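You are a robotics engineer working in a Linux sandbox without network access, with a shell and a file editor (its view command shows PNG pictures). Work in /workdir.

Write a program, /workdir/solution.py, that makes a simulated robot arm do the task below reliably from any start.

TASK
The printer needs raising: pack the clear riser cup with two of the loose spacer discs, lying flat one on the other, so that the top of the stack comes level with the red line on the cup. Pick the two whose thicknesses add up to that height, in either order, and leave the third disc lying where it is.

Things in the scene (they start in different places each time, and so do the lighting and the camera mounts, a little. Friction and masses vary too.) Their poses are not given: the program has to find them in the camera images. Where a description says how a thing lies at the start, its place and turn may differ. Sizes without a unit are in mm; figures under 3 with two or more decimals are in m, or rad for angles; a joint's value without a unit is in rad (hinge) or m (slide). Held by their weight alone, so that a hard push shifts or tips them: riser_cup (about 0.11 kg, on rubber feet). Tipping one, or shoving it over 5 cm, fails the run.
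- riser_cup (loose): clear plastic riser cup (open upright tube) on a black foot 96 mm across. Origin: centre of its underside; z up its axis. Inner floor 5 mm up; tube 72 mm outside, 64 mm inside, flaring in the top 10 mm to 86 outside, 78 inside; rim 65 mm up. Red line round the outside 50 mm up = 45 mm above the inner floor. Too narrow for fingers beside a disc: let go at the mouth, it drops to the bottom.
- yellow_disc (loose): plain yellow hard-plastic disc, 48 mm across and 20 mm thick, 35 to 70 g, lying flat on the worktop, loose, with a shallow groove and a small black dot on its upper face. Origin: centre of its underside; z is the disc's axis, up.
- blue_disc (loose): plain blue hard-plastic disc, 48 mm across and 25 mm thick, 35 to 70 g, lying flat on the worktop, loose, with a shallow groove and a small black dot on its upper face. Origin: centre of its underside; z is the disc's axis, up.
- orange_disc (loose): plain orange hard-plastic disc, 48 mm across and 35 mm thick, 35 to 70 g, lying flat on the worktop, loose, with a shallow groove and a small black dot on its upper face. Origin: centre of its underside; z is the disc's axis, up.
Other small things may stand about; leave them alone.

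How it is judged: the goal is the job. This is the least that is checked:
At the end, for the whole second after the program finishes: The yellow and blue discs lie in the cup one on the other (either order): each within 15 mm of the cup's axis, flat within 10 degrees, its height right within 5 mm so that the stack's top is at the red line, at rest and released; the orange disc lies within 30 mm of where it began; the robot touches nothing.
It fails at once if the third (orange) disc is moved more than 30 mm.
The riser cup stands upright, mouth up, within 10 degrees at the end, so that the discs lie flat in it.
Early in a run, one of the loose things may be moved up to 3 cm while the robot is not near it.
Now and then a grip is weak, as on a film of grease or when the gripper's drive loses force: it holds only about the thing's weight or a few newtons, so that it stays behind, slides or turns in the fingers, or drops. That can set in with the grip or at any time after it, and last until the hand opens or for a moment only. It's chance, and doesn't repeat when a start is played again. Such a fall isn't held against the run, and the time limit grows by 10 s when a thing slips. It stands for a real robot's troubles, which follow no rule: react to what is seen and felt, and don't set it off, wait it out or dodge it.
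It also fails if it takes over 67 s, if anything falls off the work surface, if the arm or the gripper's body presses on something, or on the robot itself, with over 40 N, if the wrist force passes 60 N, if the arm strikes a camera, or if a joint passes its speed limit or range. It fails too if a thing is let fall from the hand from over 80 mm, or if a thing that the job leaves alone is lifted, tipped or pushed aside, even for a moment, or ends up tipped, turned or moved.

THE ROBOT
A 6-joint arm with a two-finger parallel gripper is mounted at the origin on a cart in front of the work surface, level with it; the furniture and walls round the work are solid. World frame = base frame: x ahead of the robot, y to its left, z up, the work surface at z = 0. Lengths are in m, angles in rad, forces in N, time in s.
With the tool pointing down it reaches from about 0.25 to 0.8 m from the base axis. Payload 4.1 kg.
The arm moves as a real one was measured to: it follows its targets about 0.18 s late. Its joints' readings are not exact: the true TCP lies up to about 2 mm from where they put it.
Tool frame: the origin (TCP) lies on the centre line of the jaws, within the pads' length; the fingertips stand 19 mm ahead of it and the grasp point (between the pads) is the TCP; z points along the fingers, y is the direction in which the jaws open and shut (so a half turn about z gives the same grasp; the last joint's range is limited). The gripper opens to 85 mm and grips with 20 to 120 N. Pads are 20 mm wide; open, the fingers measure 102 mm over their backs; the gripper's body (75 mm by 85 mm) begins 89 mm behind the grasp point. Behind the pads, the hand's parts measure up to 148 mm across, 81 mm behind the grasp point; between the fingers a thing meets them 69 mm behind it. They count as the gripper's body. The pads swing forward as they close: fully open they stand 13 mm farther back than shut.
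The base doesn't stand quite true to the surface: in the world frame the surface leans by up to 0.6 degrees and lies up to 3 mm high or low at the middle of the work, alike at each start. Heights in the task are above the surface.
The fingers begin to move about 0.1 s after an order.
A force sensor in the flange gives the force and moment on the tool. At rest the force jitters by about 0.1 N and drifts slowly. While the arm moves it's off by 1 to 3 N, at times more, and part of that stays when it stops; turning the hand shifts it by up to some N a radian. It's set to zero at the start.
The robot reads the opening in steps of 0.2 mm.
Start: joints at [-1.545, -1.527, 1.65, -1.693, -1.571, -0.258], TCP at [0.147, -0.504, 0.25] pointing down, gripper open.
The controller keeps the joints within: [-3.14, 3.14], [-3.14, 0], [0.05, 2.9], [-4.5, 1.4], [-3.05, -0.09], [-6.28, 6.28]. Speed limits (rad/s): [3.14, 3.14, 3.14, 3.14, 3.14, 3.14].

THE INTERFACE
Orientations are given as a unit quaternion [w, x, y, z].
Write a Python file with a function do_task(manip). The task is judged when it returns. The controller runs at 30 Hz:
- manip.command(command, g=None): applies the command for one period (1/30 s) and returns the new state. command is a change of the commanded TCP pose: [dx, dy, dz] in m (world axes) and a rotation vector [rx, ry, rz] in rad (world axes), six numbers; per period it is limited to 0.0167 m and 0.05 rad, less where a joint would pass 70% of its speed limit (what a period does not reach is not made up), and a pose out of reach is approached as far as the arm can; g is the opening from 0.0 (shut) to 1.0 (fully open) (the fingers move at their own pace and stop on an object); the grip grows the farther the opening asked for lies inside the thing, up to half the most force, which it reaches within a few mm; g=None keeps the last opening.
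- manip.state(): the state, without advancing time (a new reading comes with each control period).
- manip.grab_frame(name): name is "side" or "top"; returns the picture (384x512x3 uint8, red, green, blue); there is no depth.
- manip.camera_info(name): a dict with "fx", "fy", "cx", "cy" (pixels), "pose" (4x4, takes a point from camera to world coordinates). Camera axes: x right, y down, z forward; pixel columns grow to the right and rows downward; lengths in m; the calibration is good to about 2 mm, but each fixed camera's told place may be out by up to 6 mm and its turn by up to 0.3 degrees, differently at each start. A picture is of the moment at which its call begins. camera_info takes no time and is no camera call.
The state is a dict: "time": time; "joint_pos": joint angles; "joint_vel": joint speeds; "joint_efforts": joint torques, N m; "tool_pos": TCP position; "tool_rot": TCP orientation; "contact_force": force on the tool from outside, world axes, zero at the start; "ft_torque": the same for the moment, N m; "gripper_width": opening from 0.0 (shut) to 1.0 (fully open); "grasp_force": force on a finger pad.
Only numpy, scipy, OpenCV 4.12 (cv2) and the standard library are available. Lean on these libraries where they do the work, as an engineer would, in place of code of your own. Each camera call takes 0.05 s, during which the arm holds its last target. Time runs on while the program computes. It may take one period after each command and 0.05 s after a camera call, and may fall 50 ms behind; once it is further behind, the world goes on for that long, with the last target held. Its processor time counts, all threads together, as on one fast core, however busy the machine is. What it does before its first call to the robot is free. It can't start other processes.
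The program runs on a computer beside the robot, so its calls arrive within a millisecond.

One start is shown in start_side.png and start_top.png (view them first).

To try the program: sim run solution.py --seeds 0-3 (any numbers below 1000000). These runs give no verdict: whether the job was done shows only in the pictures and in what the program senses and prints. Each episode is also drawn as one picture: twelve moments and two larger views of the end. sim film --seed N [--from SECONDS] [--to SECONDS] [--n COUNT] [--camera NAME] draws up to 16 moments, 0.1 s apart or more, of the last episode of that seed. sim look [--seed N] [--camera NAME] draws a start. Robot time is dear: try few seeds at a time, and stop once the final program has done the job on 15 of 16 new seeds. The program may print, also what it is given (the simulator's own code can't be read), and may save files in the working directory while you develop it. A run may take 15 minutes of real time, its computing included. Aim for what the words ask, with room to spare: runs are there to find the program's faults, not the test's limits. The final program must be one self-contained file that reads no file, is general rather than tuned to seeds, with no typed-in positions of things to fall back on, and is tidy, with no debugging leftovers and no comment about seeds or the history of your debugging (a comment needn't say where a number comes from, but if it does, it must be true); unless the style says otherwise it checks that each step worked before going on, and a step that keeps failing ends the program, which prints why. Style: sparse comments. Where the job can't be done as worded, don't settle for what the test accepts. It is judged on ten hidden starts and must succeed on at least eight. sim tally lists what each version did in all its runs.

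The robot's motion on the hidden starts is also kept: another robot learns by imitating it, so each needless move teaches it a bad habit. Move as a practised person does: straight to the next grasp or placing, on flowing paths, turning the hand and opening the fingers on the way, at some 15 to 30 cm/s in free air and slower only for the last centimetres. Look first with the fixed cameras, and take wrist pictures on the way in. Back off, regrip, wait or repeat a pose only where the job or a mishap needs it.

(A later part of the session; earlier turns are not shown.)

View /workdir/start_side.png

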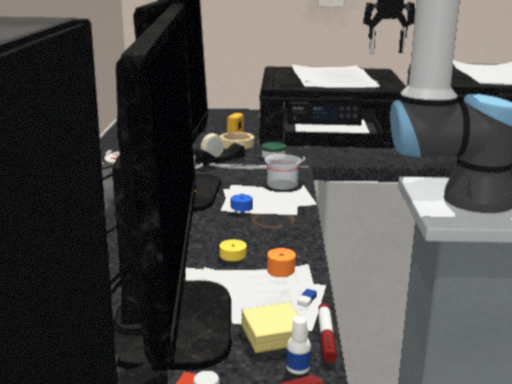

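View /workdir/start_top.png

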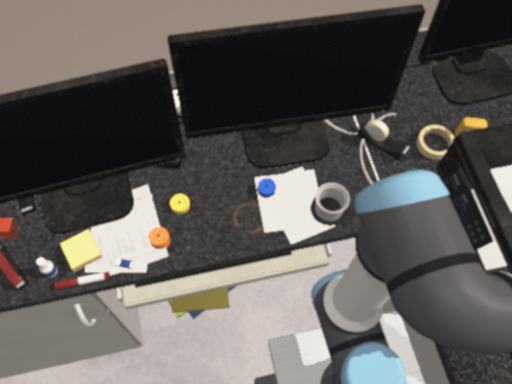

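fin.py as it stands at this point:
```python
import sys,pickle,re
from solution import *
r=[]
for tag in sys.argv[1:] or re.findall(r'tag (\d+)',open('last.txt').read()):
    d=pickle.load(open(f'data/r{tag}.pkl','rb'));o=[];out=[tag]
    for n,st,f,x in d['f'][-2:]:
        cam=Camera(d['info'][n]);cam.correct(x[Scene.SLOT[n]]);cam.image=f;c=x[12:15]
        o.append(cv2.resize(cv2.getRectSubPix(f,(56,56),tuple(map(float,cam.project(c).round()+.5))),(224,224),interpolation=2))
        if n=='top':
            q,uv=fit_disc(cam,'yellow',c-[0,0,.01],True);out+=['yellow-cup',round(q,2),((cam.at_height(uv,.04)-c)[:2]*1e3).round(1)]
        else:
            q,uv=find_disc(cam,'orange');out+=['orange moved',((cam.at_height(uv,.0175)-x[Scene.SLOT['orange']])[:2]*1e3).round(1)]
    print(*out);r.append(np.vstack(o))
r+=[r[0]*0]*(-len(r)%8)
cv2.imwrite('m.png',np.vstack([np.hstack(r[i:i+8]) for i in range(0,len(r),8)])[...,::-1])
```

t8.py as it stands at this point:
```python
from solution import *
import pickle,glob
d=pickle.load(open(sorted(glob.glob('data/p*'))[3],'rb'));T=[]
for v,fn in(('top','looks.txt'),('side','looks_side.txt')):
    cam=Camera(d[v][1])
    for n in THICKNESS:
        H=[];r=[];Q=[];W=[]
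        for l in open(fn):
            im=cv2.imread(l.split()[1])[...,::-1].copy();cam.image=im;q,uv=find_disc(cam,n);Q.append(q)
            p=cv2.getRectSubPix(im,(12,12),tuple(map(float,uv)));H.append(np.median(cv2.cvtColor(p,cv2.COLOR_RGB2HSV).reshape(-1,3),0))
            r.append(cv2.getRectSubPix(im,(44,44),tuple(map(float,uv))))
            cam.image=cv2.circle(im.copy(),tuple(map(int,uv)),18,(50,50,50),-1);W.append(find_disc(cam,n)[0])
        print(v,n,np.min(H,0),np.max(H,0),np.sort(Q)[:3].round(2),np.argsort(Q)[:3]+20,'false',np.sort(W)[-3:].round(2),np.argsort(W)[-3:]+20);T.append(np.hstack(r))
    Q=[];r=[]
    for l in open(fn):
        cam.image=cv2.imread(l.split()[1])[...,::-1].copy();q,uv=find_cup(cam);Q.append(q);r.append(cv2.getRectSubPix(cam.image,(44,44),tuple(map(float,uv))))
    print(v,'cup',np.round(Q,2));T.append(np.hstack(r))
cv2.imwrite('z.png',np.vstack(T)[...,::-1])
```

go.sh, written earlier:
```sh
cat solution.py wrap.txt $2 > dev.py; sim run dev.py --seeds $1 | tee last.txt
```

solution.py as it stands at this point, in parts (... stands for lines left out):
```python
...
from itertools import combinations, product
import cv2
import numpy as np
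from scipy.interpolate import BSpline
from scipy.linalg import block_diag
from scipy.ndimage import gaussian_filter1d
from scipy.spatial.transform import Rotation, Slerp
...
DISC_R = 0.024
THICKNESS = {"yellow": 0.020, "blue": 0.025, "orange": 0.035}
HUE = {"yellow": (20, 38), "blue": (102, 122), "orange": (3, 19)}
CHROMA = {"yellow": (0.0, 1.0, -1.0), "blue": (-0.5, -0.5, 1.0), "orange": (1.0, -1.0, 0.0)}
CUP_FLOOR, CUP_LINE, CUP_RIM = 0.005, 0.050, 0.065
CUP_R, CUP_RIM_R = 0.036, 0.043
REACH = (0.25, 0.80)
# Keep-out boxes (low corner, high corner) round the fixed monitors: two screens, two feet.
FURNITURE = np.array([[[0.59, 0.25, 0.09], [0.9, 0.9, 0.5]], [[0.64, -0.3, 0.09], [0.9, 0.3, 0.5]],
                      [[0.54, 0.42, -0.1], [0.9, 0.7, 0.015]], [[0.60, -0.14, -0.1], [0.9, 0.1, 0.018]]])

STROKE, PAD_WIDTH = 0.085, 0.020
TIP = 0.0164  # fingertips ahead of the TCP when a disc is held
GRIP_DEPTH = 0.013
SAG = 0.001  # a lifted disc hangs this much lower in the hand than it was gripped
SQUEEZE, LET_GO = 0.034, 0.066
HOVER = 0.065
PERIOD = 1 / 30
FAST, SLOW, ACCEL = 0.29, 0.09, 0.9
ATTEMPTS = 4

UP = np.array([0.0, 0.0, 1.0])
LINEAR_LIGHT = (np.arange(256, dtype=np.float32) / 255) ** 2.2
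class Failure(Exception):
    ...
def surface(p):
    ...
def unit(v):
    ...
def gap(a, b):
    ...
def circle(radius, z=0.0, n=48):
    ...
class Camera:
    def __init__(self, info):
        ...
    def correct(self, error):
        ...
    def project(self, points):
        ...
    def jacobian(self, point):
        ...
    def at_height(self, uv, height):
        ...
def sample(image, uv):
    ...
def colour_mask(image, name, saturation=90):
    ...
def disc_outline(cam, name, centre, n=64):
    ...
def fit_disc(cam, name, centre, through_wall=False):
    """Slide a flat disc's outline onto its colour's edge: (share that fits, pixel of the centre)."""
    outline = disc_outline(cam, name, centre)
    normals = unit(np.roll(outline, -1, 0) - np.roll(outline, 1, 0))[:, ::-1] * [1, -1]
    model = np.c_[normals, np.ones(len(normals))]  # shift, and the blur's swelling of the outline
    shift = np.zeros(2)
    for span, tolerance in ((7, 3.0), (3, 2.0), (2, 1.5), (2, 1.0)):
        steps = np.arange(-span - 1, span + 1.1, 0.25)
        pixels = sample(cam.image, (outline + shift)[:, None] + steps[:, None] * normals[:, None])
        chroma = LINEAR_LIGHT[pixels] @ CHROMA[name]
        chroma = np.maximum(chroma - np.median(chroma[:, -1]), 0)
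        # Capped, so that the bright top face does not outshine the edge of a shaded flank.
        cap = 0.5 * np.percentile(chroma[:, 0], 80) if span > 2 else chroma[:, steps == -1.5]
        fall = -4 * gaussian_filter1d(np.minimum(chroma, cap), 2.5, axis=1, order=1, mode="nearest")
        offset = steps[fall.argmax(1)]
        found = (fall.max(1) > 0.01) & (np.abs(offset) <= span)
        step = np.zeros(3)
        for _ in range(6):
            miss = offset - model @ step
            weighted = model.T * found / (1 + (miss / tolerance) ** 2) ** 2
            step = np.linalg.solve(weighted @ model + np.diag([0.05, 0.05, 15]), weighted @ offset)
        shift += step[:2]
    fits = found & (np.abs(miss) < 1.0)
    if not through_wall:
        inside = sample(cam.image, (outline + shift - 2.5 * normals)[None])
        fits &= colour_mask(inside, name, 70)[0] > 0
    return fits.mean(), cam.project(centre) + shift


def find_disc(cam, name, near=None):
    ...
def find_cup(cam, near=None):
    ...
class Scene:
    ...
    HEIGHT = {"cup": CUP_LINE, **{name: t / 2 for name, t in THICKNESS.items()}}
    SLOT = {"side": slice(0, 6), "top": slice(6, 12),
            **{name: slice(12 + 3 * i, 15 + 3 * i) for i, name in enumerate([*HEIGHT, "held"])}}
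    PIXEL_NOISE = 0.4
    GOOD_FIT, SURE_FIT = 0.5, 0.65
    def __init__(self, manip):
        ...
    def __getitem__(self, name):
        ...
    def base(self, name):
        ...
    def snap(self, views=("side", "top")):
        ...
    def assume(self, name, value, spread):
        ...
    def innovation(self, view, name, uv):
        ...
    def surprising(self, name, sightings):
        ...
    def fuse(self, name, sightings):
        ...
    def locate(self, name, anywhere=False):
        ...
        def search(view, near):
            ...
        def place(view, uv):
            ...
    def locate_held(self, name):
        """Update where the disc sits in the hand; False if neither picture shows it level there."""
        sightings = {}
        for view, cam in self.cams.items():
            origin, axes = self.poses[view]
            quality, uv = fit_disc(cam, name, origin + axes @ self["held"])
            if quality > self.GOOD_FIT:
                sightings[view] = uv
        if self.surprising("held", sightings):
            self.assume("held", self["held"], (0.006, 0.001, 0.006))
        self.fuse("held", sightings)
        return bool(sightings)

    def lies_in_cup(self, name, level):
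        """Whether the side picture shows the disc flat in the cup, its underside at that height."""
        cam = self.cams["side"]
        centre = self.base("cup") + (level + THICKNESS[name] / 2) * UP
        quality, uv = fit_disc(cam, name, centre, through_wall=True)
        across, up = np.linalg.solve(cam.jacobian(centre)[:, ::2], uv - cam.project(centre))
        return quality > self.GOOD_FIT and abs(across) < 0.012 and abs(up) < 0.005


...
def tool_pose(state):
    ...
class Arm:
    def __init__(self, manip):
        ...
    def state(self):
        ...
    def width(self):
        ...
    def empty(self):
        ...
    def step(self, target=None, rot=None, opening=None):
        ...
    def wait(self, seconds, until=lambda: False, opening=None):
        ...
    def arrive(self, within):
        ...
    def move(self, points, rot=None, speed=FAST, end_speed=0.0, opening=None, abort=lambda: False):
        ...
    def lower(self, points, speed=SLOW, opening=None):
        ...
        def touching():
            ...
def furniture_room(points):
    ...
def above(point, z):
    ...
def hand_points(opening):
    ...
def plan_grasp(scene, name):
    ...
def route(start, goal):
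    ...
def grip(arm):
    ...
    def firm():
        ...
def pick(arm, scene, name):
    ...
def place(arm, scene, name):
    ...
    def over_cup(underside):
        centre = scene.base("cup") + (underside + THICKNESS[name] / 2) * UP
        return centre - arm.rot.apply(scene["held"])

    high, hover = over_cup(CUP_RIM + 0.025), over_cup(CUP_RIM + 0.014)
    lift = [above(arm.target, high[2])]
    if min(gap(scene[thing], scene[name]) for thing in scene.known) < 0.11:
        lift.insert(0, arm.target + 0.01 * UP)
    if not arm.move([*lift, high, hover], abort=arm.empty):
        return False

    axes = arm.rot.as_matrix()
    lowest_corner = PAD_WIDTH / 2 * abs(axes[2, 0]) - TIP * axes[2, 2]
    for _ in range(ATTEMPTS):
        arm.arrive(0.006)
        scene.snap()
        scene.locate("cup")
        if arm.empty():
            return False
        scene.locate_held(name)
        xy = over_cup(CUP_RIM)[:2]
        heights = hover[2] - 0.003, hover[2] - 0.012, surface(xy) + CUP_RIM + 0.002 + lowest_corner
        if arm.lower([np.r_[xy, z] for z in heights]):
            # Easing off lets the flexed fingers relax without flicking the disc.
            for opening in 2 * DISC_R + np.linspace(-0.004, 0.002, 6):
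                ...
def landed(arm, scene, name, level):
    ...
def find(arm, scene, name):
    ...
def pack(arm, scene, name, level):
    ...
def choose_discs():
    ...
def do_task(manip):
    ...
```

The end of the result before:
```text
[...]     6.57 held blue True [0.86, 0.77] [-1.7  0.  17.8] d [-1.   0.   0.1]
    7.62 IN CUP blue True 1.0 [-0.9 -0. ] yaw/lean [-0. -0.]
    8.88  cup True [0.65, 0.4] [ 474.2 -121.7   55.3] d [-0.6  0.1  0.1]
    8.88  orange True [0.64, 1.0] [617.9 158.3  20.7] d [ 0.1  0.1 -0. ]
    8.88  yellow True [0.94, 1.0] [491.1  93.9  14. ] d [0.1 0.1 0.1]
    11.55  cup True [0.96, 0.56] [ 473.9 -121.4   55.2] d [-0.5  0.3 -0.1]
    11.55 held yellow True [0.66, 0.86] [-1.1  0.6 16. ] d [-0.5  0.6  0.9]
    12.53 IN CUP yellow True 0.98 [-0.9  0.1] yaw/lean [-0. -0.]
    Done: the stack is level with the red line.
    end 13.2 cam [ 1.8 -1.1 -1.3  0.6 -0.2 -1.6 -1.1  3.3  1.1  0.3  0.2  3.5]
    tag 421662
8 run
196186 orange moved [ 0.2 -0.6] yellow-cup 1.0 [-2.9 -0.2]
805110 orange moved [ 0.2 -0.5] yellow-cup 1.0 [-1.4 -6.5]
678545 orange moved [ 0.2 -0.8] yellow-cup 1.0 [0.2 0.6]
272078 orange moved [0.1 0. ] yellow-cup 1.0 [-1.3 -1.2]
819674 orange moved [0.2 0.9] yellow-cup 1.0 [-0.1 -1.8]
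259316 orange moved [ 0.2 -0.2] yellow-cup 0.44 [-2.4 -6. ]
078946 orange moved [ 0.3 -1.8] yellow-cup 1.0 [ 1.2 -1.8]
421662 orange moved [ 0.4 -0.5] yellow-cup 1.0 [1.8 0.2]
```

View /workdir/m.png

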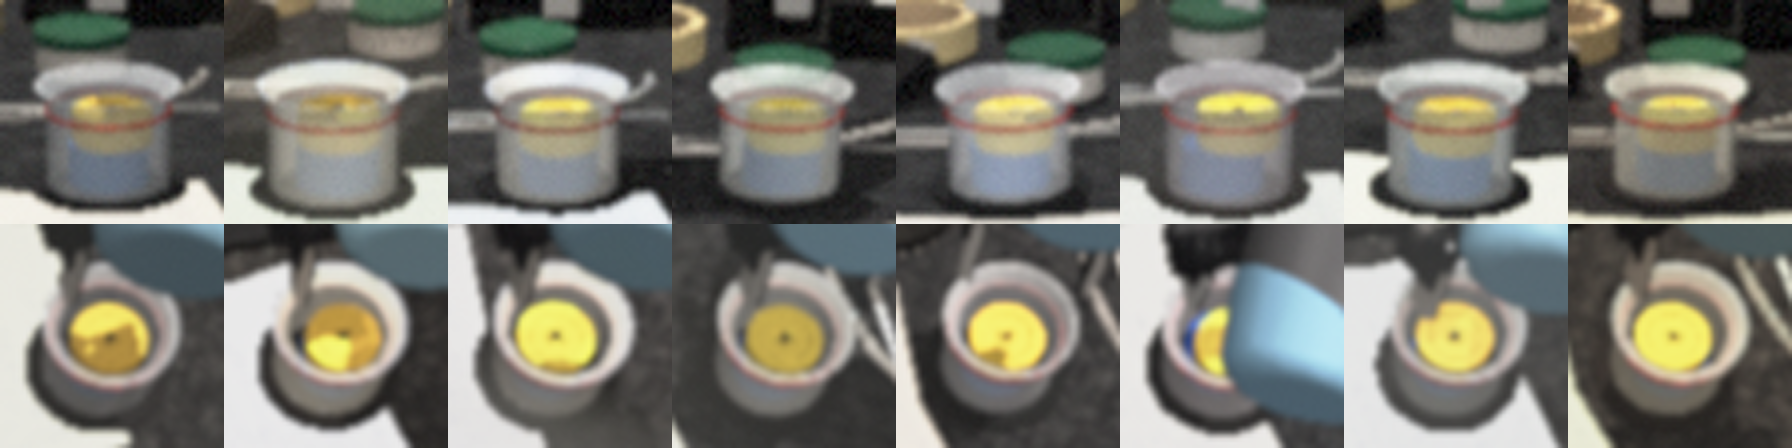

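```bash
cd /workdir; python3 - <<'E'
s=open('solution.py').read()
def rep(a,b):
    global s
    assert s.count(a)==1,a
    s=s.replace(a,b)
rep("SAG = 0.001 ","SAG = 0.0013 ");rep("0.5, 0.65","0.5, 0.7")
rep("np.linspace(-0.004, 0.002, 6)","np.linspace(-0.0025, 0.001, 7)")
rep('''in the hand; False if neither picture shows it level there."""''','''in the hand, and with it the cameras' errors."""''')
rep("        return bool(sightings)\n","")
open('solution.py','w').write(s)
E
cat > inj.txt <<'E'

_c = _M.command
def _c2(s, c, g=None):
    d = s.__dict__; st = s.m.state()
    if 'case' not in d:
        t = int(abs(s.m.camera_info('top')['pose'][0, 3]) * 1e9 % 1e6)
        d.update(case={175469: (1, 1.), 400917: (1, .2), 259316: (2, .2)}.get(t, (2, .05)), n=0, k=0, was=False)
    h = st['grasp_force'] > 15
    d['n'] += h and not d['was']; d['was'] = h
    if d['k'] == 0 and h and d['n'] == d['case'][0] and g is None and gap(st['tool_pos'], _S[0]['cup']) < d['case'][1] and c[2] > -1 and (d['case'][1] < 1 or c[2] > .004): d['k'] = 1; print('INJECT', st['time'])
    if 0 < d['k'] < 7:
        g = 52 / 85 if d['k'] < 6 else SQUEEZE / STROKE; d['k'] += 1
    return _c(s, c, g)
_M.command = _c2
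E
sh go.sh 0,1,3,33 inj.txt | grep -v ' orange True'; python3 fin.py
```

View /workdir/m.png

```text
seed 0: ran (19.05 s, 0.15 s of it while the program computed)
  peaks (forces smoothed over 0.04 s; joint_speed as a share of its limit): {'wrist_N': 13.89, 'joint_speed': 0.22}
  printed:
    0.10  yellow True [1.0, 1.0, 1.0, 1.0] [493.9 332.   11.5] d 
    0.10  blue True [1.0, 1.0, 1.0, 1.0] [531.7 212.   14.9] d 
    0.15  cup True [0.93, 0.67] [422.  -46.2  54.5] d 
    3.48  blue True [1.0, 1.0] [530.7 211.9  14.9] d [ 0.   0.1 -0.1]
    3.48  cup True [0.95, 0.48] [422.1 -46.1  54.5] d [ 0.1 -0.   0. ]
    3.48  yellow True [1.0, 1.0] [501.6 344.3  11.8] d [ 9.2 12.6 -0.1]
    INJECT 4.8
    The blue disc slipped from the hand.
    5.60  cup True [0.94, 0.58] [421.4 -46.3  54.5] d [-0.3 -0.1 -0. ]
    5.60  blue True [1.0, 1.0, 1.0, 1.0] [527.7 213.5  15.1] d [-2.4  1.8  0.2]
    6.42  blue True [1.0, 1.0] [527.7 213.3  15. ] d [ 0.  -0.2 -0. ]
    6.42  cup True [0.94, 0.45] [421.5 -46.2  54.5] d [0. 0. 0.]
    6.42  yellow True [1.0, 1.0] [501.2 344.5  11.9] d [-0.2  0.1  0.1]
    9.28  cup True [0.93, 0.5] [421.  -46.1  54.5] d [-0.2  0.1  0. ]
    9.28 held blue None [0.84, 0.31] [-0.  -0.  18.1] d [ 0.5 -0.   0.2]
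    10.37 IN CUP blue True 1.0 [-1.5 -2.5] yaw/lean [-0. -0.]
    12.20  cup True [0.99, 0.08] [420.8 -46.8  54.6] d [-0.  0. -0.]
    12.20  yellow True [1.0, 1.0] [500.7 343.9  11.8] d [-0.1  0.1 -0. ]
    15.47  cup True [0.97, 0.49] [420.7 -46.7  54.5] d [-0.  0. -0.]
    15.47 held yellow None [0.86, 0.34] [-0.6 -0.  15.7] d [-0.1 -0.   0.3]
    16.48 IN CUP yellow True 1.0 [-1.1 -1. ] yaw/lean [-0. -0.]
    Done: the stack is level with the red line.
    end 17.15 cam [ 2.3 -1.9  5.  -2.2 -1.1 -2.4 -2.4  1.1 -0.9 -1.1  1.8  3.8]
    tag 175469
seed 1: ran (20.83 s, 0.15 s of it while the program computed)
  peaks (forces smoothed over 0.04 s; joint_speed as a share of its limit): {'wrist_N': 16.07, 'joint_speed': 0.47}
  printed:
    0.10  yellow True [1.0, 1.0, 1.0, 1.0] [440.1 337.6  11.5] d 
    0.10  blue True [1.0, 1.0, 1.0, 1.0] [538.2 369.8  13.9] d 
    0.15  cup True [1.05, 0.71] [490.4  27.4  53.9] d 
    4.02  blue True [1.0, 1.0] [537.7 368.4  14.1] d [ 0.1 -0.1  0. ]
    4.02  cup True [0.76, 0.11] [490.5  27.3  53.8] d [ 0.1 -0.  -0. ]
    4.02  yellow True [1.0, 1.0] [430.8 318.9  11.7] d [ -8.7 -17.9  -0. ]
    INJECT 6.2333
    The blue disc slipped from the hand.
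    6.98 IN CUP blue False 0.0 [-0. -0.] yaw/lean [ 30. -15.]
    7.13 IN CUP blue False 0.0 [-0. -0.] yaw/lean [ 30. -15.]
    7.28 IN CUP blue False 0.0 [-0. -0.] yaw/lean [ 30. -15.]
    7.48  cup True [1.06, 0.39] [490.6  27.5  53.8] d [ 0. -0. -0.]
    7.48  blue True [1.0, 0.83, 0.83, 1.0] [481.7 126.5  15.7] d [ -56.  -242.1    1.5]
    9.33  blue True [1.0, 0.88] [482.1 126.5  15.7] d [0.4 0.  0. ]
    9.33  cup True [0.92, 0.41] [490.7  27.2  53.8] d [-0.1 -0.  -0. ]
    9.33  yellow True [1.0, 1.0] [430.8 318.7  11.7] d [-0.   0.2  0. ]
    11.73  cup True [1.04, 0.49] [490.6  27.4  53.8] d [ 0.1  0.  -0. ]
    11.73 held blue None [0.75, 0.52] [ 0.2  0.  18.3] d [0.6 0.  0.4]
    12.82 IN CUP blue True 0.86 [ 5.4 -3.2] yaw/lean [-50.  -0.]
    14.32  cup True [1.03, 0.14] [490.9  27.9  53.8] d [ 0.3 -0.  -0.1]
    14.32  yellow True [1.0, 1.0] [430.6 319.1  11.6] d [-0.2 -0.1 -0.1]
    17.25  cup True [1.02, 0.5] [491.1  29.   53.9] d [0.1 1.1 0.1]
    17.25 held yellow None [0.86, 0.58] [ 0.9 -0.4 15.9] d [ 1.4 -0.4  0.5]
    18.27 IN CUP yellow True 1.0 [-2.4 -1.9] yaw/lean [-0. -0.]
    Done: the stack is level with the red line.
    end 18.9333 cam [ 0.6  0.8 -1.3 -0.1 -0.  -0.5  1.2 -2.5  1.4 -1.9 -0.9  0.4]
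    tag 400917
seed 3: ran (15.37 s, 0.13 s of it while the program computed)
  peaks (forces smoothed over 0.04 s; joint_speed as a share of its limit): {'wrist_N': 17.17, 'joint_speed': 0.26}
  printed:
    0.10  yellow True [1.0, 1.0, 1.0, 1.0] [449.4 205.7  12.6] d 
    0.10  blue True [0.75, 1.0, 1.0, 0.75] [409.2 350.7  13.9] d 
    0.10  cup True [0.9, 0.59] [429.6 -56.6  54.7] d 
    3.78  blue True [0.72, 1.0] [409.  352.7  13.5] d [ 0.   0.2 -0.3]
    3.78  cup True [0.62, 0.36] [430.2 -55.9  54.8] d [0.1 0.2 0.1]
    3.78  yellow True [1.0, 0.98] [428.7 208.8  12.2] d [-20.8   0.7  -0.2]
    7.13  cup True [0.92, 0.48] [430.2 -55.6  54.9] d [-0.   0.1  0. ]
    7.13 held blue None [0.84, 0.23] [-0.2  0.1 17.5] d [ 0.3  0.1 -0.5]
    8.22 IN CUP blue True 0.86 [-1.  -1.9] yaw/lean [-0. -0.]
    9.62  cup True [0.76, 0.09] [429.9 -53.4  54.7] d [-0.1  0.1 -0. ]
    9.62  yellow True [0.98, 1.0] [428.4 210.7  12.1] d [-0.1 -0.1 -0.1]
    INJECT 12.05
    12.45  cup True [0.81, 0.38] [429.7 -53.2  54.7] d [-0.1  0.1 -0. ]
    The yellow disc slipped from the hand.
    12.80 IN CUP yellow True 1.0 [-0.6  3.7] yaw/lean [-0. -0.]
    Done: the stack is level with the red line.
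    end 13.4667 cam [ 0.7 -0.9 -1.6  2.3 -0.1  0.4 -0.8  2.1  0.4  1.1  0.3  0.4]
    tag 869671
seed 33: ran (16.21 s, 0.11 s of it while the program computed)
  peaks (forces smoothed over 0.04 s; joint_speed as a share of its limit): {'wrist_N': 9.88, 'joint_speed': 0.31}
  printed:
    0.10  yellow True [1.0, 1.0, 1.0, 1.0] [541.6 294.   12. ] d 
    0.10  blue True [0.95, 0.88, 0.88, 0.95] [580.8 225.6  15. ] d 
    0.15  cup True [0.96, 0.73] [447.1 -46.1  54.5] d 
    3.58  blue True [1.0, 0.0] [579.8 225.2  15. ] d [ 0.   0.1 -0. ]
    3.58  cup True [0.94, 0.12] [447.2 -46.1  54.5] d [ 0.1 -0.  -0. ]
    3.58  yellow True [1.0, 1.0] [547.8 306.7  12.1] d [ 7.5 13.2 -0.1]
    6.78  cup True [0.95, 0.46] [446.9 -46.3  54.5] d [ 0.1 -0.   0. ]
    6.78 held blue None [0.73, 0.5] [-3.8 -0.  16.4] d [-0.9 -0.   0.3]
    7.79 IN CUP blue True 0.88 [1.6 2.2] yaw/lean [ 10. -25.]
    9.53  cup True [0.95, 0.11] [446.6 -47.5  54.6] d [ 0.  -0.1  0.1]
    9.53  yellow True [1.0, 0.44] [547.1 305.8  12. ] d [-0.3  0.1 -0. ]
    12.66  cup True [0.92, 0.18] [446.5 -47.5  54.7] d [ 0.  -0.   0.1]
    12.66 held yellow None [0.81, 0.02] [-1.5 -0.  15.3] d [ 0.  -0.   0.1]
    13.64 IN CUP yellow True 1.0 [-1.3 -0.7] yaw/lean [ -0. -10.]
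    Done: the stack is level with the red line.
    end 14.3083 cam [ 1.5 -1.2  3.8 -1.3 -1.  -1.5 -2.   0.  -0.9 -1.   1.8  2.2]
    tag 259316
seed 0 drawn, picture: /workdir/pics/film_26_0.png
seed 1 drawn, picture: /workdir/pics/film_26_1.png
seed 3 drawn, picture: /workdir/pics/film_26_3.png
seed 33 drawn, picture: /workdir/pics/film_26_33.png
4 run
175469 orange moved [0.2 0.5] yellow-cup 1.0 [1.4 5.7]
400917 orange moved [-0.8  0.9] yellow-cup 1.0 [-0.7  5.9]
869671 orange moved [ 0.1 -2.2] yellow-cup 1.0 [ 0.4 -6.5]
259316 orange moved [0.1 0.3] yellow-cup 0.53 [3.2 0.3]
```

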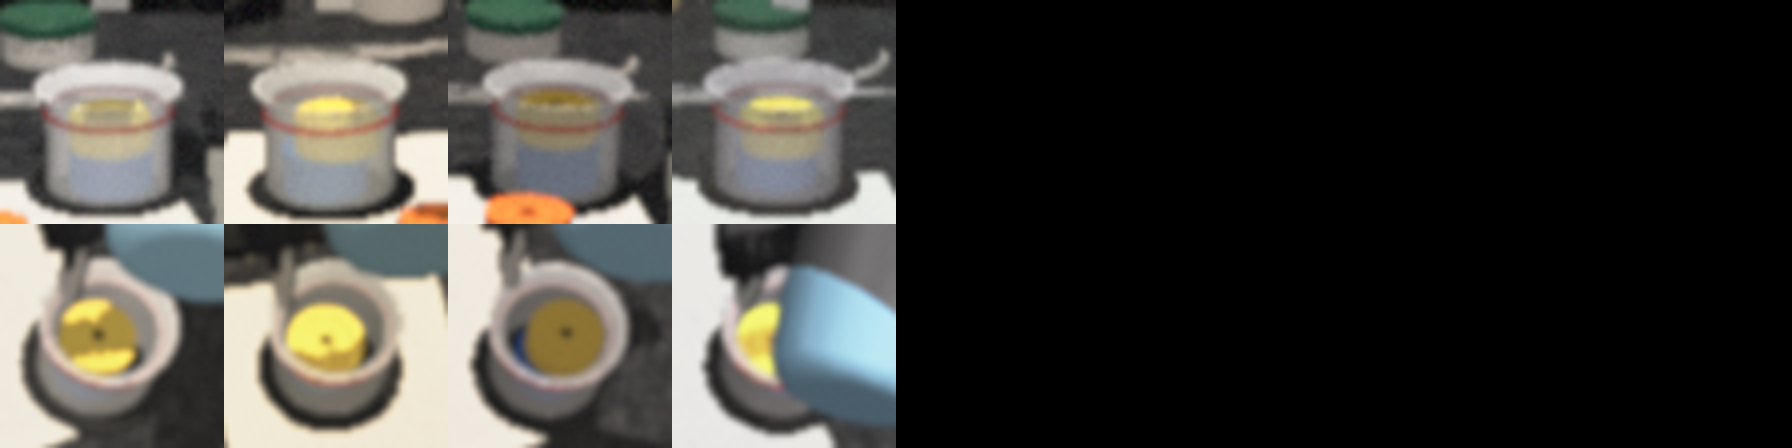

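```bash
cd /workdir; sed -i 's/np.linspace(-0.0025, 0.001, 7)/np.linspace(-0.004, 0.002, 6)/; s/abs(up) < 0.005/abs(up) < 0.006/' solution.py
cat > pl.py <<'E'
import pickle,sys,cv2,numpy as np
R=[]
for t in sys.argv[1:]:
    S=pickle.load(open(f'data/r{t}.pkl','rb'))['s'];T=np.array([s[0]['time'] for s in S]);P=np.array([s[0]['tool_pos'] for s in S]);W=np.array([s[0]['gripper_width'] for s in S])
    v=np.linalg.norm(np.gradient(P,T,axis=0),axis=1);im=np.full((330,1900,3),255,'u1')
    L=lambda x,y,c:cv2.polylines(im,[np.c_[x,y].astype('i4')],False,c,1,16)
    L(T*50,320-v*1000,(0,0,200));L(T*50,320-W*100,(0,150,0));L(1450+P[:,1]*900,320-P[:,2]*900,(0,0,0));L(1450+P[:,1]*900,320-P[:,0]*500,(200,0,0));R.append(im)
cv2.imwrite('z.png',np.vstack(R))
E
python3 pl.py 259316 819674 175469
```

View /workdir/z.png

View /workdir/pics/film_26_33.png

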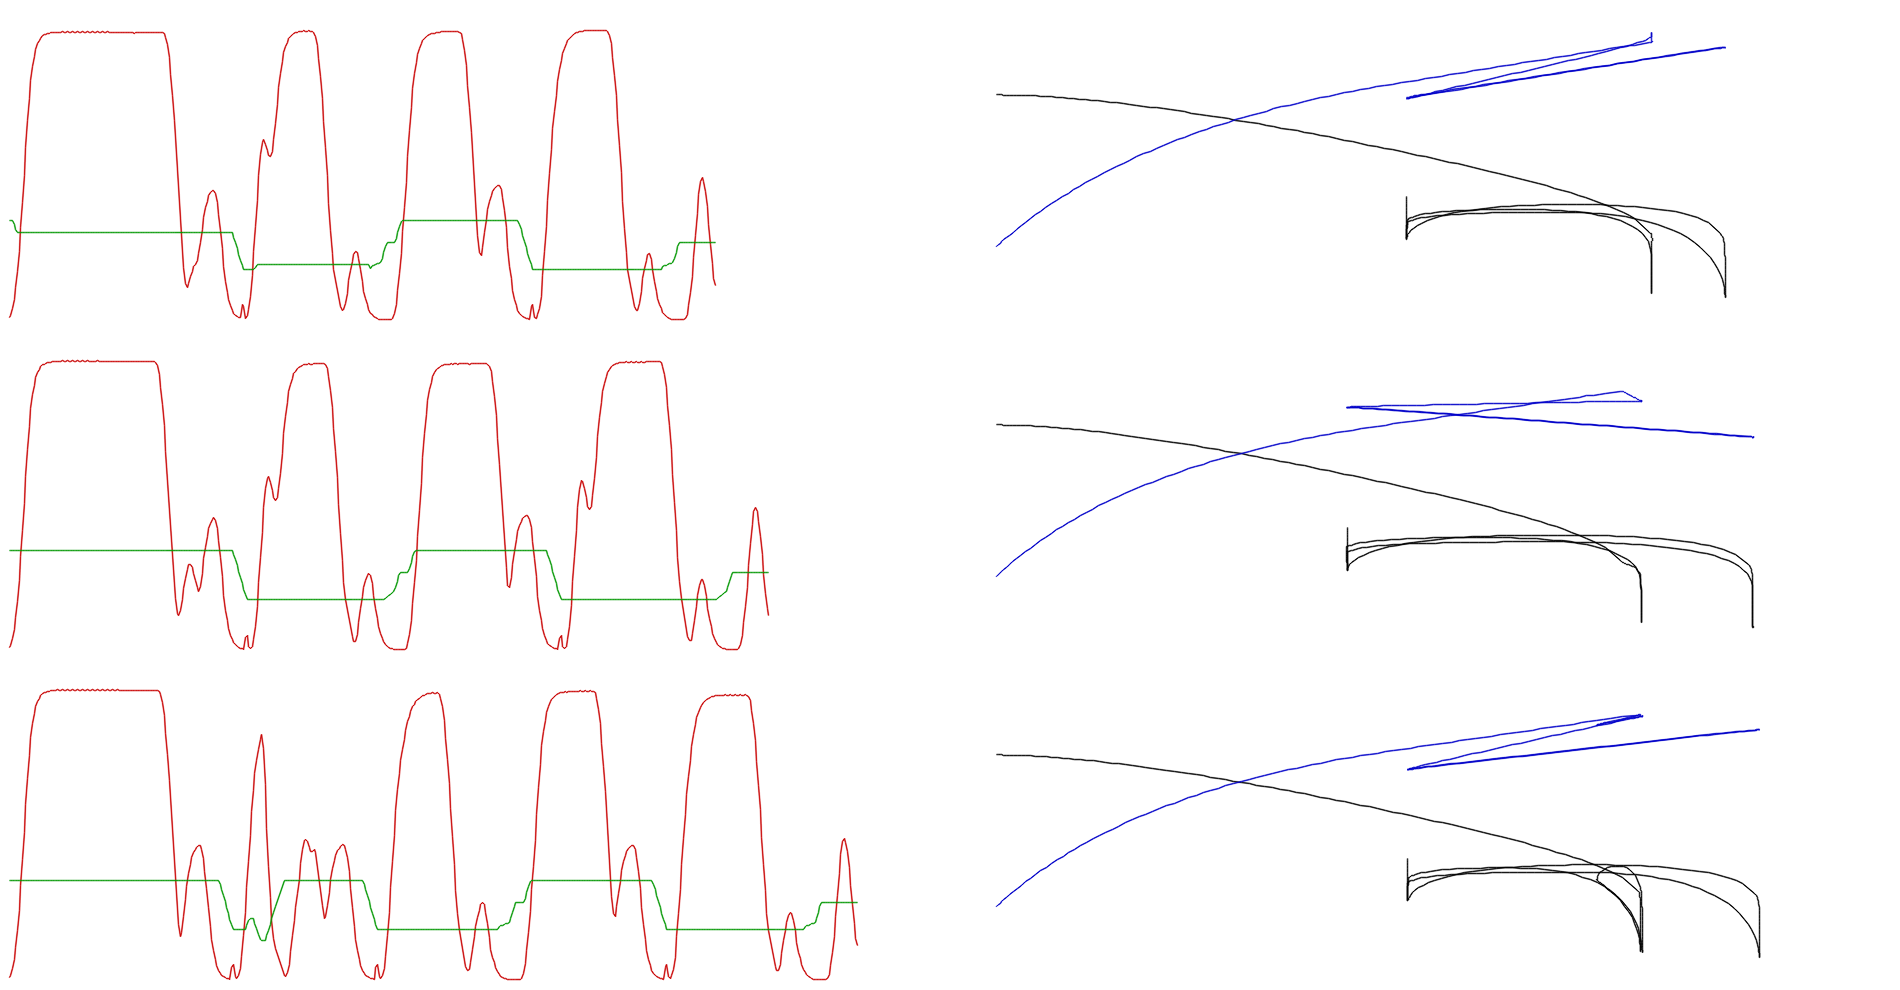

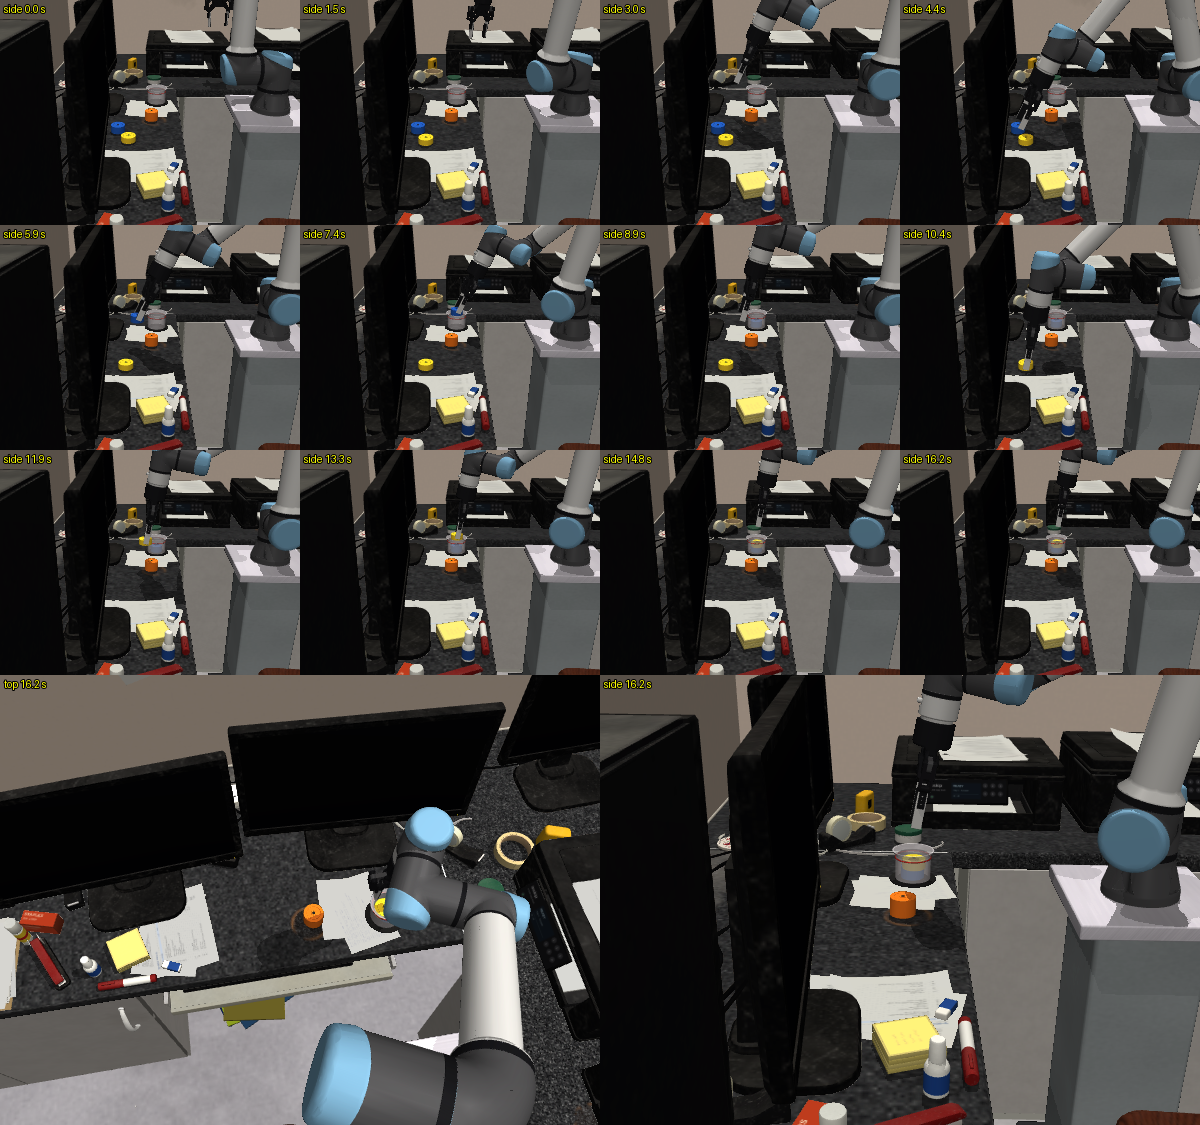

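```bash
cd /workdir; sh go.sh 1000-1007 | grep -E 'seed .*:.*ran|peaks|IN CUP|slip|Stop|Done|Error|False|fail'; cp last.txt b1.txt; python3 fin.py
```

View /workdir/m.png

```text
seed 1000: ran (17.87 s, 0.05 s of it while the program computed)
  peaks (forces smoothed over 0.04 s; joint_speed as a share of its limit): {'wrist_N': 21.21, 'joint_speed': 0.25}
    6.87 IN CUP blue False 0.34 [ 8.6 -9.6] yaw/lean [-0. -0.]
    7.02 IN CUP blue True 0.75 [ 0.3 -2.5] yaw/lean [ 0. -0.]
    The yellow disc slipped from the hand.
    15.30 IN CUP yellow True 0.98 [-2.1 -1.8] yaw/lean [ 0. -0.]
    Done: the stack is level with the red line.
seed 1001: ran (14.72 s, 0.06 s of it while the program computed)
  peaks (forces smoothed over 0.04 s; joint_speed as a share of its limit): {'wrist_N': 17.42, 'joint_speed': 0.28}
    6.47 IN CUP blue True 1.0 [ 0.1 -0.6] yaw/lean [-50.  -0.]
    12.16 IN CUP yellow True 1.0 [-1.3  0.6] yaw/lean [ 0. -0.]
    Done: the stack is level with the red line.
seed 1002: ran (14.7 s, 0.1 s of it while the program computed)
  peaks (forces smoothed over 0.04 s; joint_speed as a share of its limit): {'wrist_N': 17.29, 'joint_speed': 0.21}
    6.28 IN CUP blue True 1.0 [ 0.1 -0.3] yaw/lean [-0. -0.]
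    12.13 IN CUP yellow True 0.95 [-1.4  0.5] yaw/lean [-0.  0.]
    Done: the stack is level with the red line.
seed 1003: ran (14.71 s, 0.11 s of it while the program computed)
  peaks (forces smoothed over 0.04 s; joint_speed as a share of its limit): {'wrist_N': 15.86, 'joint_speed': 0.19}
    7.29 IN CUP blue True 0.98 [-0.2  0.2] yaw/lean [-20.  -5.]
    12.14 IN CUP yellow True 0.97 [0.1 1.4] yaw/lean [0. 0.]
    Done: the stack is level with the red line.
seed 1004: ran (14.94 s, 0.14 s of it while the program computed)
  peaks (forces smoothed over 0.04 s; joint_speed as a share of its limit): {'wrist_N': 18.79, 'joint_speed': 0.21}
    6.89 IN CUP blue True 0.88 [0.3 1.1] yaw/lean [0. 0.]
    12.38 IN CUP yellow True 1.0 [-0.9  1.6] yaw/lean [ 0. -0.]
    Done: the stack is level with the red line.
seed 1005: ran (15.43 s, 0.1 s of it while the program computed)
  peaks (forces smoothed over 0.04 s; joint_speed as a share of its limit): {'wrist_N': 21.39, 'joint_speed': 0.4}
    6.95 IN CUP blue True 0.84 [0.  0.1] yaw/lean [-0. -0.]
    12.87 IN CUP yellow True 1.0 [-3.6  1.9] yaw/lean [-40.  -0.]
    Done: the stack is level with the red line.
seed 1006: ran (14.23 s, 0.1 s of it while the program computed)
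  peaks (forces smoothed over 0.04 s; joint_speed as a share of its limit): {'wrist_N': 21.02, 'joint_speed': 0.26}
    7.15 IN CUP blue True 1.0 [ 1.5 -1.4] yaw/lean [0. 0.]
    11.67 IN CUP yellow True 1.0 [-1.9  0.7] yaw/lean [0. 0.]
    Done: the stack is level with the red line.
seed 1007: ran (16.83 s, 0.1 s of it while the program computed)
  peaks (forces smoothed over 0.04 s; joint_speed as a share of its limit): {'wrist_N': 20.81, 'joint_speed': 0.21}
    8.68 IN CUP blue True 1.0 [-1.6  0.2] yaw/lean [10. -0.]
    14.27 IN CUP yellow True 1.0 [-0.7  1.8] yaw/lean [20. -0.]
    Done: the stack is level with the red line.
904820 orange moved [ 0.  -0.6] yellow-cup 1.0 [0.2 5.8]
205992 orange moved [ 0.1 -1. ] yellow-cup 1.0 [0.  0.7]
952817 orange moved [0.2 0.3] yellow-cup 0.98 [-0.   0.7]
678062 orange moved [ 0.2 -1. ] yellow-cup 0.95 [-0.9  0.2]
851538 orange moved [-0.1  0.2] yellow-cup 1.0 [ 0.2 -1.5]
388609 orange moved [ 0.1 -0.1] yellow-cup 1.0 [-3.2 -3.1]
561740 orange moved [ 0.2 -1. ] yellow-cup 1.0 [-1.3  0.5]
865066 orange moved [ 0.3 -0. ] yellow-cup 0.95 [ 2.8 -4.6]
```

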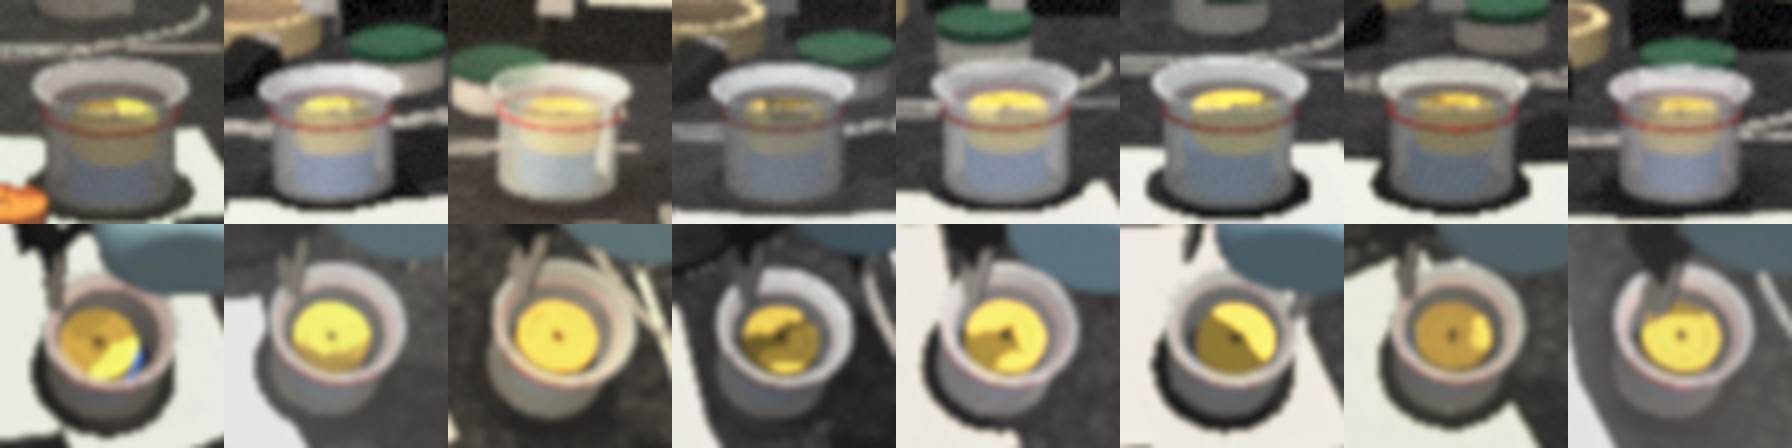

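```bash
cd /workdir; cat > t9.py <<'E'
import pickle,glob
from solution import *
r=[];out=[]
for fn in glob.glob('data/r*'):
    d=pickle.load(open(fn,'rb'));F=d['f']
    for i,(n,st,f,x) in enumerate(F[:-2]):
        if n!='side' or i==0 or gap(st['tool_pos'],x[12:15])>.03: continue
        cam=Camera(d['info'][n]);cam.correct(x[:6]);cam.image=f;c=x[12:15]
        post=F[i+1][0]=='side';res=[]
        for nm,z in(('blue',.0175),('yellow',.04)):
            p=c+[0,0,z-.05];q,uv=fit_disc(cam,nm,p,True);e=np.linalg.solve(cam.jacobian(p)[:,::2],uv-cam.project(p))*1e3;res.append('%.2f(%.0f,%.0f)'%(q,*e))
        out.append(('*' if post else ' ')+' '.join(res))
        if '904820' in fn:
            p=cv2.getRectSubPix(f,(64,64),tuple(map(float,cam.project(c).round()+.5)));ch=LINEAR_LIGHT[p]@[-.5,-.5,1]
            r.append(cv2.resize(np.vstack([p,np.dstack([np.clip(128+ch*1000,0,255).astype('u1')]*3)]),None,fx=4,fy=4))
    print(fn[6:12],' |'.join(out));out=[]
cv2.imwrite('z.png',np.hstack(r)[...,::-1])
E
python3 t9.py; grep -A14 'seed 1007' b1.txt | head -16
```

View /workdir/z.png

```text
678062  0.00(-0,-0) 0.00(-0,-0) |*0.98(-0,0) 0.00(-0,-0) | 1.00(-1,0) 0.00(-0,-0) |*0.69(-1,-14) 0.98(0,1)
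118057  0.00(-0,-0) 0.00(2,6) |*0.97(-1,-0) 0.09(-2,18) | 0.86(-1,-0) 0.00(-0,17) |*0.73(-1,-13) 1.00(0,2)
904820  0.34(8,-11) 0.00(-0,-0) |*0.36(1,-10) 0.00(-0,-0) |*0.73(0,-2) 0.00(-0,-0) | 0.73(-0,-2) 0.00(-0,-0) |*0.44(9,-13) 0.98(-2,-2)
400917 *0.00(-0,-0) 0.00(-0,-0) |*0.00(-0,-0) 0.03(2,-3) | 0.00(-0,-0) 0.00(-0,-0) | 0.28(-9,-11) 0.06(-1,-4) |*0.86(5,-3) 0.02(-4,-1) | 0.91(5,-3) 0.00(-2,-0) |*0.36(-11,-12) 1.00(-2,-2)
205992  0.00(-0,-0) 0.00(-0,-0) |*1.00(0,-0) 0.00(-0,-0) | 1.00(-0,-0) 0.00(-0,-0) |*0.73(-0,-12) 1.00(-1,1)
078946  0.00(-0,-0) 0.00(-0,-0) |*1.00(1,-1) 0.00(-0,-0) | 1.00(1,-1) 0.00(-0,-0) |*0.70(1,-13) 1.00(-1,1)
865066  0.00(-0,-0) 0.00(-0,-0) |*1.00(-2,0) 0.00(-0,-0) | 1.00(-1,1) 0.00(-0,-0) |*0.70(-1,-15) 1.00(-1,2)
819674  0.00(-0,-0) 0.00(-0,-0) |*1.00(-0,-0) 0.00(-0,-0) | 1.00(-1,-0) 0.00(-0,-0) |*0.61(-1,1) 1.00(-4,1)
421662  0.00(-0,-0) 0.00(-0,-0) |*1.00(-1,-0) 0.00(-0,-0) | 1.00(-0,-0) 0.00(-0,-0) |*0.59(0,-17) 0.98(-1,-0)
272078  0.00(-0,-0) 0.00(-0,-0) |*1.00(-0,-1) 0.00(-0,-0) | 1.00(-0,-1) 0.00(-0,-0) |*0.59(-1,0) 1.00(-2,1)
196186  0.00(-0,-0) 0.00(-0,-0) |*1.00(0,-0) 0.00(-0,-0) | 1.00(0,-0) 0.00(-0,-0) |*0.78(0,-13) 1.00(-2,1)
678545  0.00(-0,-0) 0.00(-0,-0) |*1.00(-1,-0) 0.00(-0,-0) | 1.00(-1,0) 0.00(-0,-0) |*0.56(-0,1) 1.00(-1,0)
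561740  0.00(-0,-0) 0.00(-0,-0) |*1.00(2,-1) 0.00(-0,-0) | 1.00(2,-1) 0.00(-0,-0) |*0.77(2,-13) 1.00(-2,1)
175469  0.00(-0,-0) 0.00(0,1) |*1.00(-2,-3) 0.00(-0,-0) | 1.00(-2,-3) 0.00(-0,-0) |*0.64(-2,-12) 1.00(-1,-1)
259316  0.00(-0,-0) 0.00(-0,-0) |*0.86(2,2) 0.00(-0,-0) | 0.95(1,2) 0.00(-0,-0) |*0.53(1,3) 1.00(-1,-1)
869671  0.00(-0,-0) 0.00(-0,-0) |*0.86(-1,-2) 0.00(-0,-0) | 0.61(-3,-1) 1.00(-1,8) |*0.50(-2,-13) 1.00(-1,3)
388609  0.31(-10,-11) 0.00(-0,-0) |*0.86(0,0) 0.00(-0,-0) | 0.91(0,-0) 0.00(-0,-0) |*0.77(0,-14) 1.00(-4,2)
851538  0.00(-0,-0) 0.00(-0,-0) |*0.88(0,1) 0.03(-0,-1) | 1.00(0,1) 0.00(-0,-0) |*0.77(1,-13) 1.00(-1,1)
805110  0.00(-0,-0) 0.44(-14,17) |*0.97(-1,-0) 0.56(-11,18) | 0.88(-1,-1) 0.25(2,20) |*0.69(-1,-13) 0.98(-2,2)
952817  0.00(-0,-0) 0.38(-7,18) |*1.00(0,-0) 0.52(-7,19) | 1.00(0,0) 0.38(-6,21) |*0.56(0,2) 0.95(-1,1)
seed 1007: ran (16.83 s, 0.1 s of it while the program computed)
  peaks (forces smoothed over 0.04 s; joint_speed as a share of its limit): {'wrist_N': 20.81, 'joint_speed': 0.21}
  printed:
    0.10  yellow True [0.73, 1.0, 1.0, 0.73] [408.  168.9  12.8] d 
    0.10  blue True [1.0, 0.97, 0.97, 1.0] [512.  344.4  14.2] d 
    0.10  orange True [1.0, 1.0, 1.0, 1.0] [435.8 241.5  19.6] d 
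    0.15  cup True [0.95, 0.67] [ 467.  -120.4   55.1] d 
    3.92  blue True [1.0, 1.0] [516.8 361.   13.9] d [ 5.7 16.3 -0.3]
    3.92  cup True [0.97, 0.42] [ 467.5 -120.3   55.1] d [0.2 0.1 0. ]
    3.92  orange True [0.86, 1.0] [435.4 242.1  19.4] d [-0.1 -0.3 -0.2]
    3.92  yellow True [0.73, 1.0] [407.4 169.3  12.8] d [ 0.2  0.2 -0. ]
    7.63  cup True [0.96, 0.56] [ 467.2 -120.    55.2] d [-0.4  0.3 -0. ]
    7.63 held blue None [0.84, 0.36] [ 0.7  0.  17.7] d [ 1.2  0.  -0.3]
    8.68 IN CUP blue True 1.0 [-1.6  0.2] yaw/lean [10. -0.]
    10.18  cup True [0.87, 0.05] [ 466.3 -118.7   55.1] d [ 0. -0.  0.]
--
```

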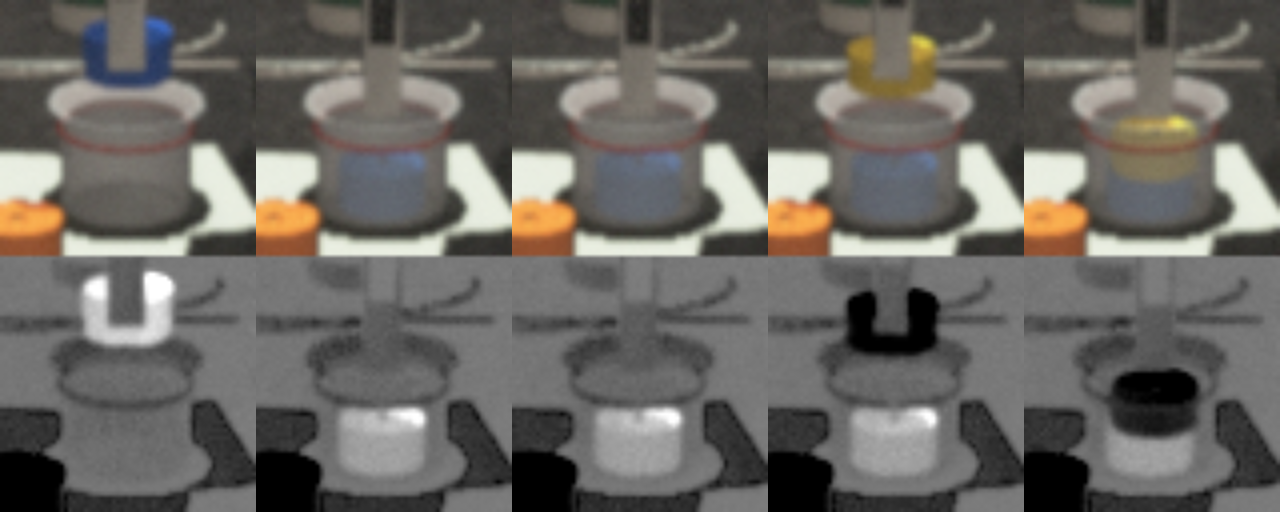

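```bash
cd /workdir; python3 - <<'E'
s=open('solution.py').read()
def rep(a,b):
    global s
    assert s.count(a)==1,a
    s=s.replace(a,b)
rep("np.median(chroma[:, -1])","np.percentile(chroma[:, -1], 70)")
rep("((7, 3.0), (3, 2.0)","((5 if through_wall else 7, 3.0), (3, 2.0)")
rep("fall.max(1) > 0.01)","fall.max(1) > 0.007)")
open('solution.py','w').write(s)
E
python3 t9.py; python3 t8.py | grep -v -e '^ ' -e cup
```

```text
678062  0.00(-0,-0) 0.00(-0,-0) |*0.97(-0,0) 0.00(-0,-0) | 0.98(-1,-0) 0.00(-0,-0) |*0.59(-1,1) 1.00(0,1)
118057  0.00(-0,-0) 0.00(-0,-0) |*0.97(-1,-0) 0.05(2,-4) | 0.89(-1,-0) 0.19(2,5) |*0.59(-1,1) 1.00(0,2)
904820  0.00(-0,-0) 0.00(-0,-0) |*1.00(0,-1) 0.00(-0,-0) |*1.00(0,-1) 0.00(-0,-0) | 0.95(-0,-1) 0.00(-0,-0) |*0.41(9,-12) 1.00(-2,-2)
400917 *0.00(-0,-0) 0.00(-3,1) |*0.00(-0,-0) 0.16(-0,-3) | 0.00(-0,-0) 0.27(2,-4) | 0.00(-0,-0) 0.25(-4,-4) |*0.97(5,-3) 0.00(-0,-0) | 1.00(5,-3) 0.00(-0,-0) |*0.55(5,-11) 1.00(-2,-2)
205992  0.00(-0,-0) 0.00(0,2) |*1.00(0,-0) 0.00(-0,-0) | 1.00(-0,-0) 0.00(-0,-0) |*0.58(-1,1) 1.00(-1,1)
078946  0.00(-0,-0) 0.00(-0,-0) |*1.00(1,-1) 0.00(-0,-0) | 1.00(1,-1) 0.00(-0,-0) |*0.61(1,0) 1.00(-1,1)
865066  0.00(-0,-0) 0.00(-0,-0) |*1.00(-2,0) 0.00(-0,-0) | 1.00(-1,1) 0.00(-0,-0) |*0.59(-1,2) 1.00(-1,2)
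819674  0.00(-0,-0) 0.00(-0,-0) |*1.00(-0,-0) 0.00(-0,-0) | 1.00(-1,-0) 0.00(-0,-0) |*0.59(-1,1) 1.00(-4,1)
421662  0.00(-0,-0) 0.00(-0,-0) |*1.00(-1,0) 0.00(-0,-0) | 1.00(-0,-0) 0.00(-0,-0) |*0.55(-0,1) 1.00(-1,0)
272078  0.00(-0,-0) 0.00(5,1) |*1.00(-0,-1) 0.00(-0,-0) | 1.00(-0,-1) 0.00(-0,-0) |*0.59(-1,0) 1.00(-2,1)
196186  0.00(-0,-1) 0.00(-0,-0) |*1.00(0,-0) 0.00(-0,-0) | 1.00(0,-0) 0.00(-0,-0) |*0.59(0,0) 1.00(-2,1)
678545  0.00(-0,-0) 0.00(-0,-0) |*1.00(-1,-0) 0.00(-0,-0) | 1.00(-0,-0) 0.00(-0,-0) |*0.56(-0,1) 1.00(-1,1)
561740  0.00(-0,-0) 0.00(-0,-0) |*1.00(1,-1) 0.00(-0,-0) | 1.00(2,-1) 0.00(-0,-0) |*0.61(2,-0) 1.00(-2,1)
175469  0.00(-0,-0) 0.02(0,1) |*1.00(-2,-3) 0.00(-0,-0) | 1.00(-2,-3) 0.00(-0,-0) |*0.58(-2,-1) 1.00(-1,-1)
259316  0.00(-0,-0) 0.00(-0,-0) |*0.94(2,2) 0.00(-0,-0) | 0.98(1,2) 0.00(-0,-0) |*0.53(1,4) 1.00(-1,-1)
869671  0.00(-0,-0) 0.00(-0,-0) |*0.84(-1,-2) 0.00(-0,-0) | 0.67(-2,2) 1.00(-0,8) |*0.59(-2,2) 1.00(-1,4)
388609  0.00(-0,-0) 0.00(-0,-0) |*0.89(0,0) 0.00(-0,-0) | 0.91(0,-0) 0.00(-0,-0) |*0.39(0,-17) 1.00(-4,2)
851538  0.00(-0,-0) 0.00(-0,-0) |*0.89(0,1) 0.03(-1,-1) | 1.00(0,1) 0.00(-0,-0) |*0.56(0,2) 1.00(-1,2)
805110  0.00(-0,-0) 0.03(-1,-1) |*0.89(-1,1) 0.02(-0,-2) | 0.88(-1,0) 0.00(-0,-0) |*0.58(-2,2) 1.00(-2,2)
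952817  0.00(-0,-0) 0.33(-6,-3) |*1.00(-1,-0) 0.19(-6,-3) | 1.00(-0,-0) 0.22(-7,-3) |*0.55(-0,1) 0.98(-1,1)
top yellow [ 26.  123.5 241. ] [ 30. 152. 247.] [0.88 0.94 0.97] [20 25 53] false [0.34 0.39 0.52] [33 22 20]
top blue [107. 137. 190.] [110. 176. 240.] [0.91 0.92 0.94] [53 33 25] false [0. 0. 0.] [57 58 59]
top orange [ 12. 142. 239.] [ 22. 177. 246.] [0.97 1.   1.  ] [24 20 22] false [0.42 0.42 0.42] [35 25 53]
side yellow [ 23. 151. 195.] [ 29. 174. 253.] [0.77 0.88 0.89] [39 30 48] false [0.42 0.5  0.52] [21 42 39]
side blue [108.  126.  119.5] [113. 196. 216.] [0.77 0.78 0.8 ] [27 42 41] false [0.27 0.28 0.33] [28 57 33]
side orange [ 10. 158. 142.] [ 14. 199. 254.] [0.64 0.83 0.88] [48 31 59] false [0.48 0.5  0.7 ] [44 45 37]
```

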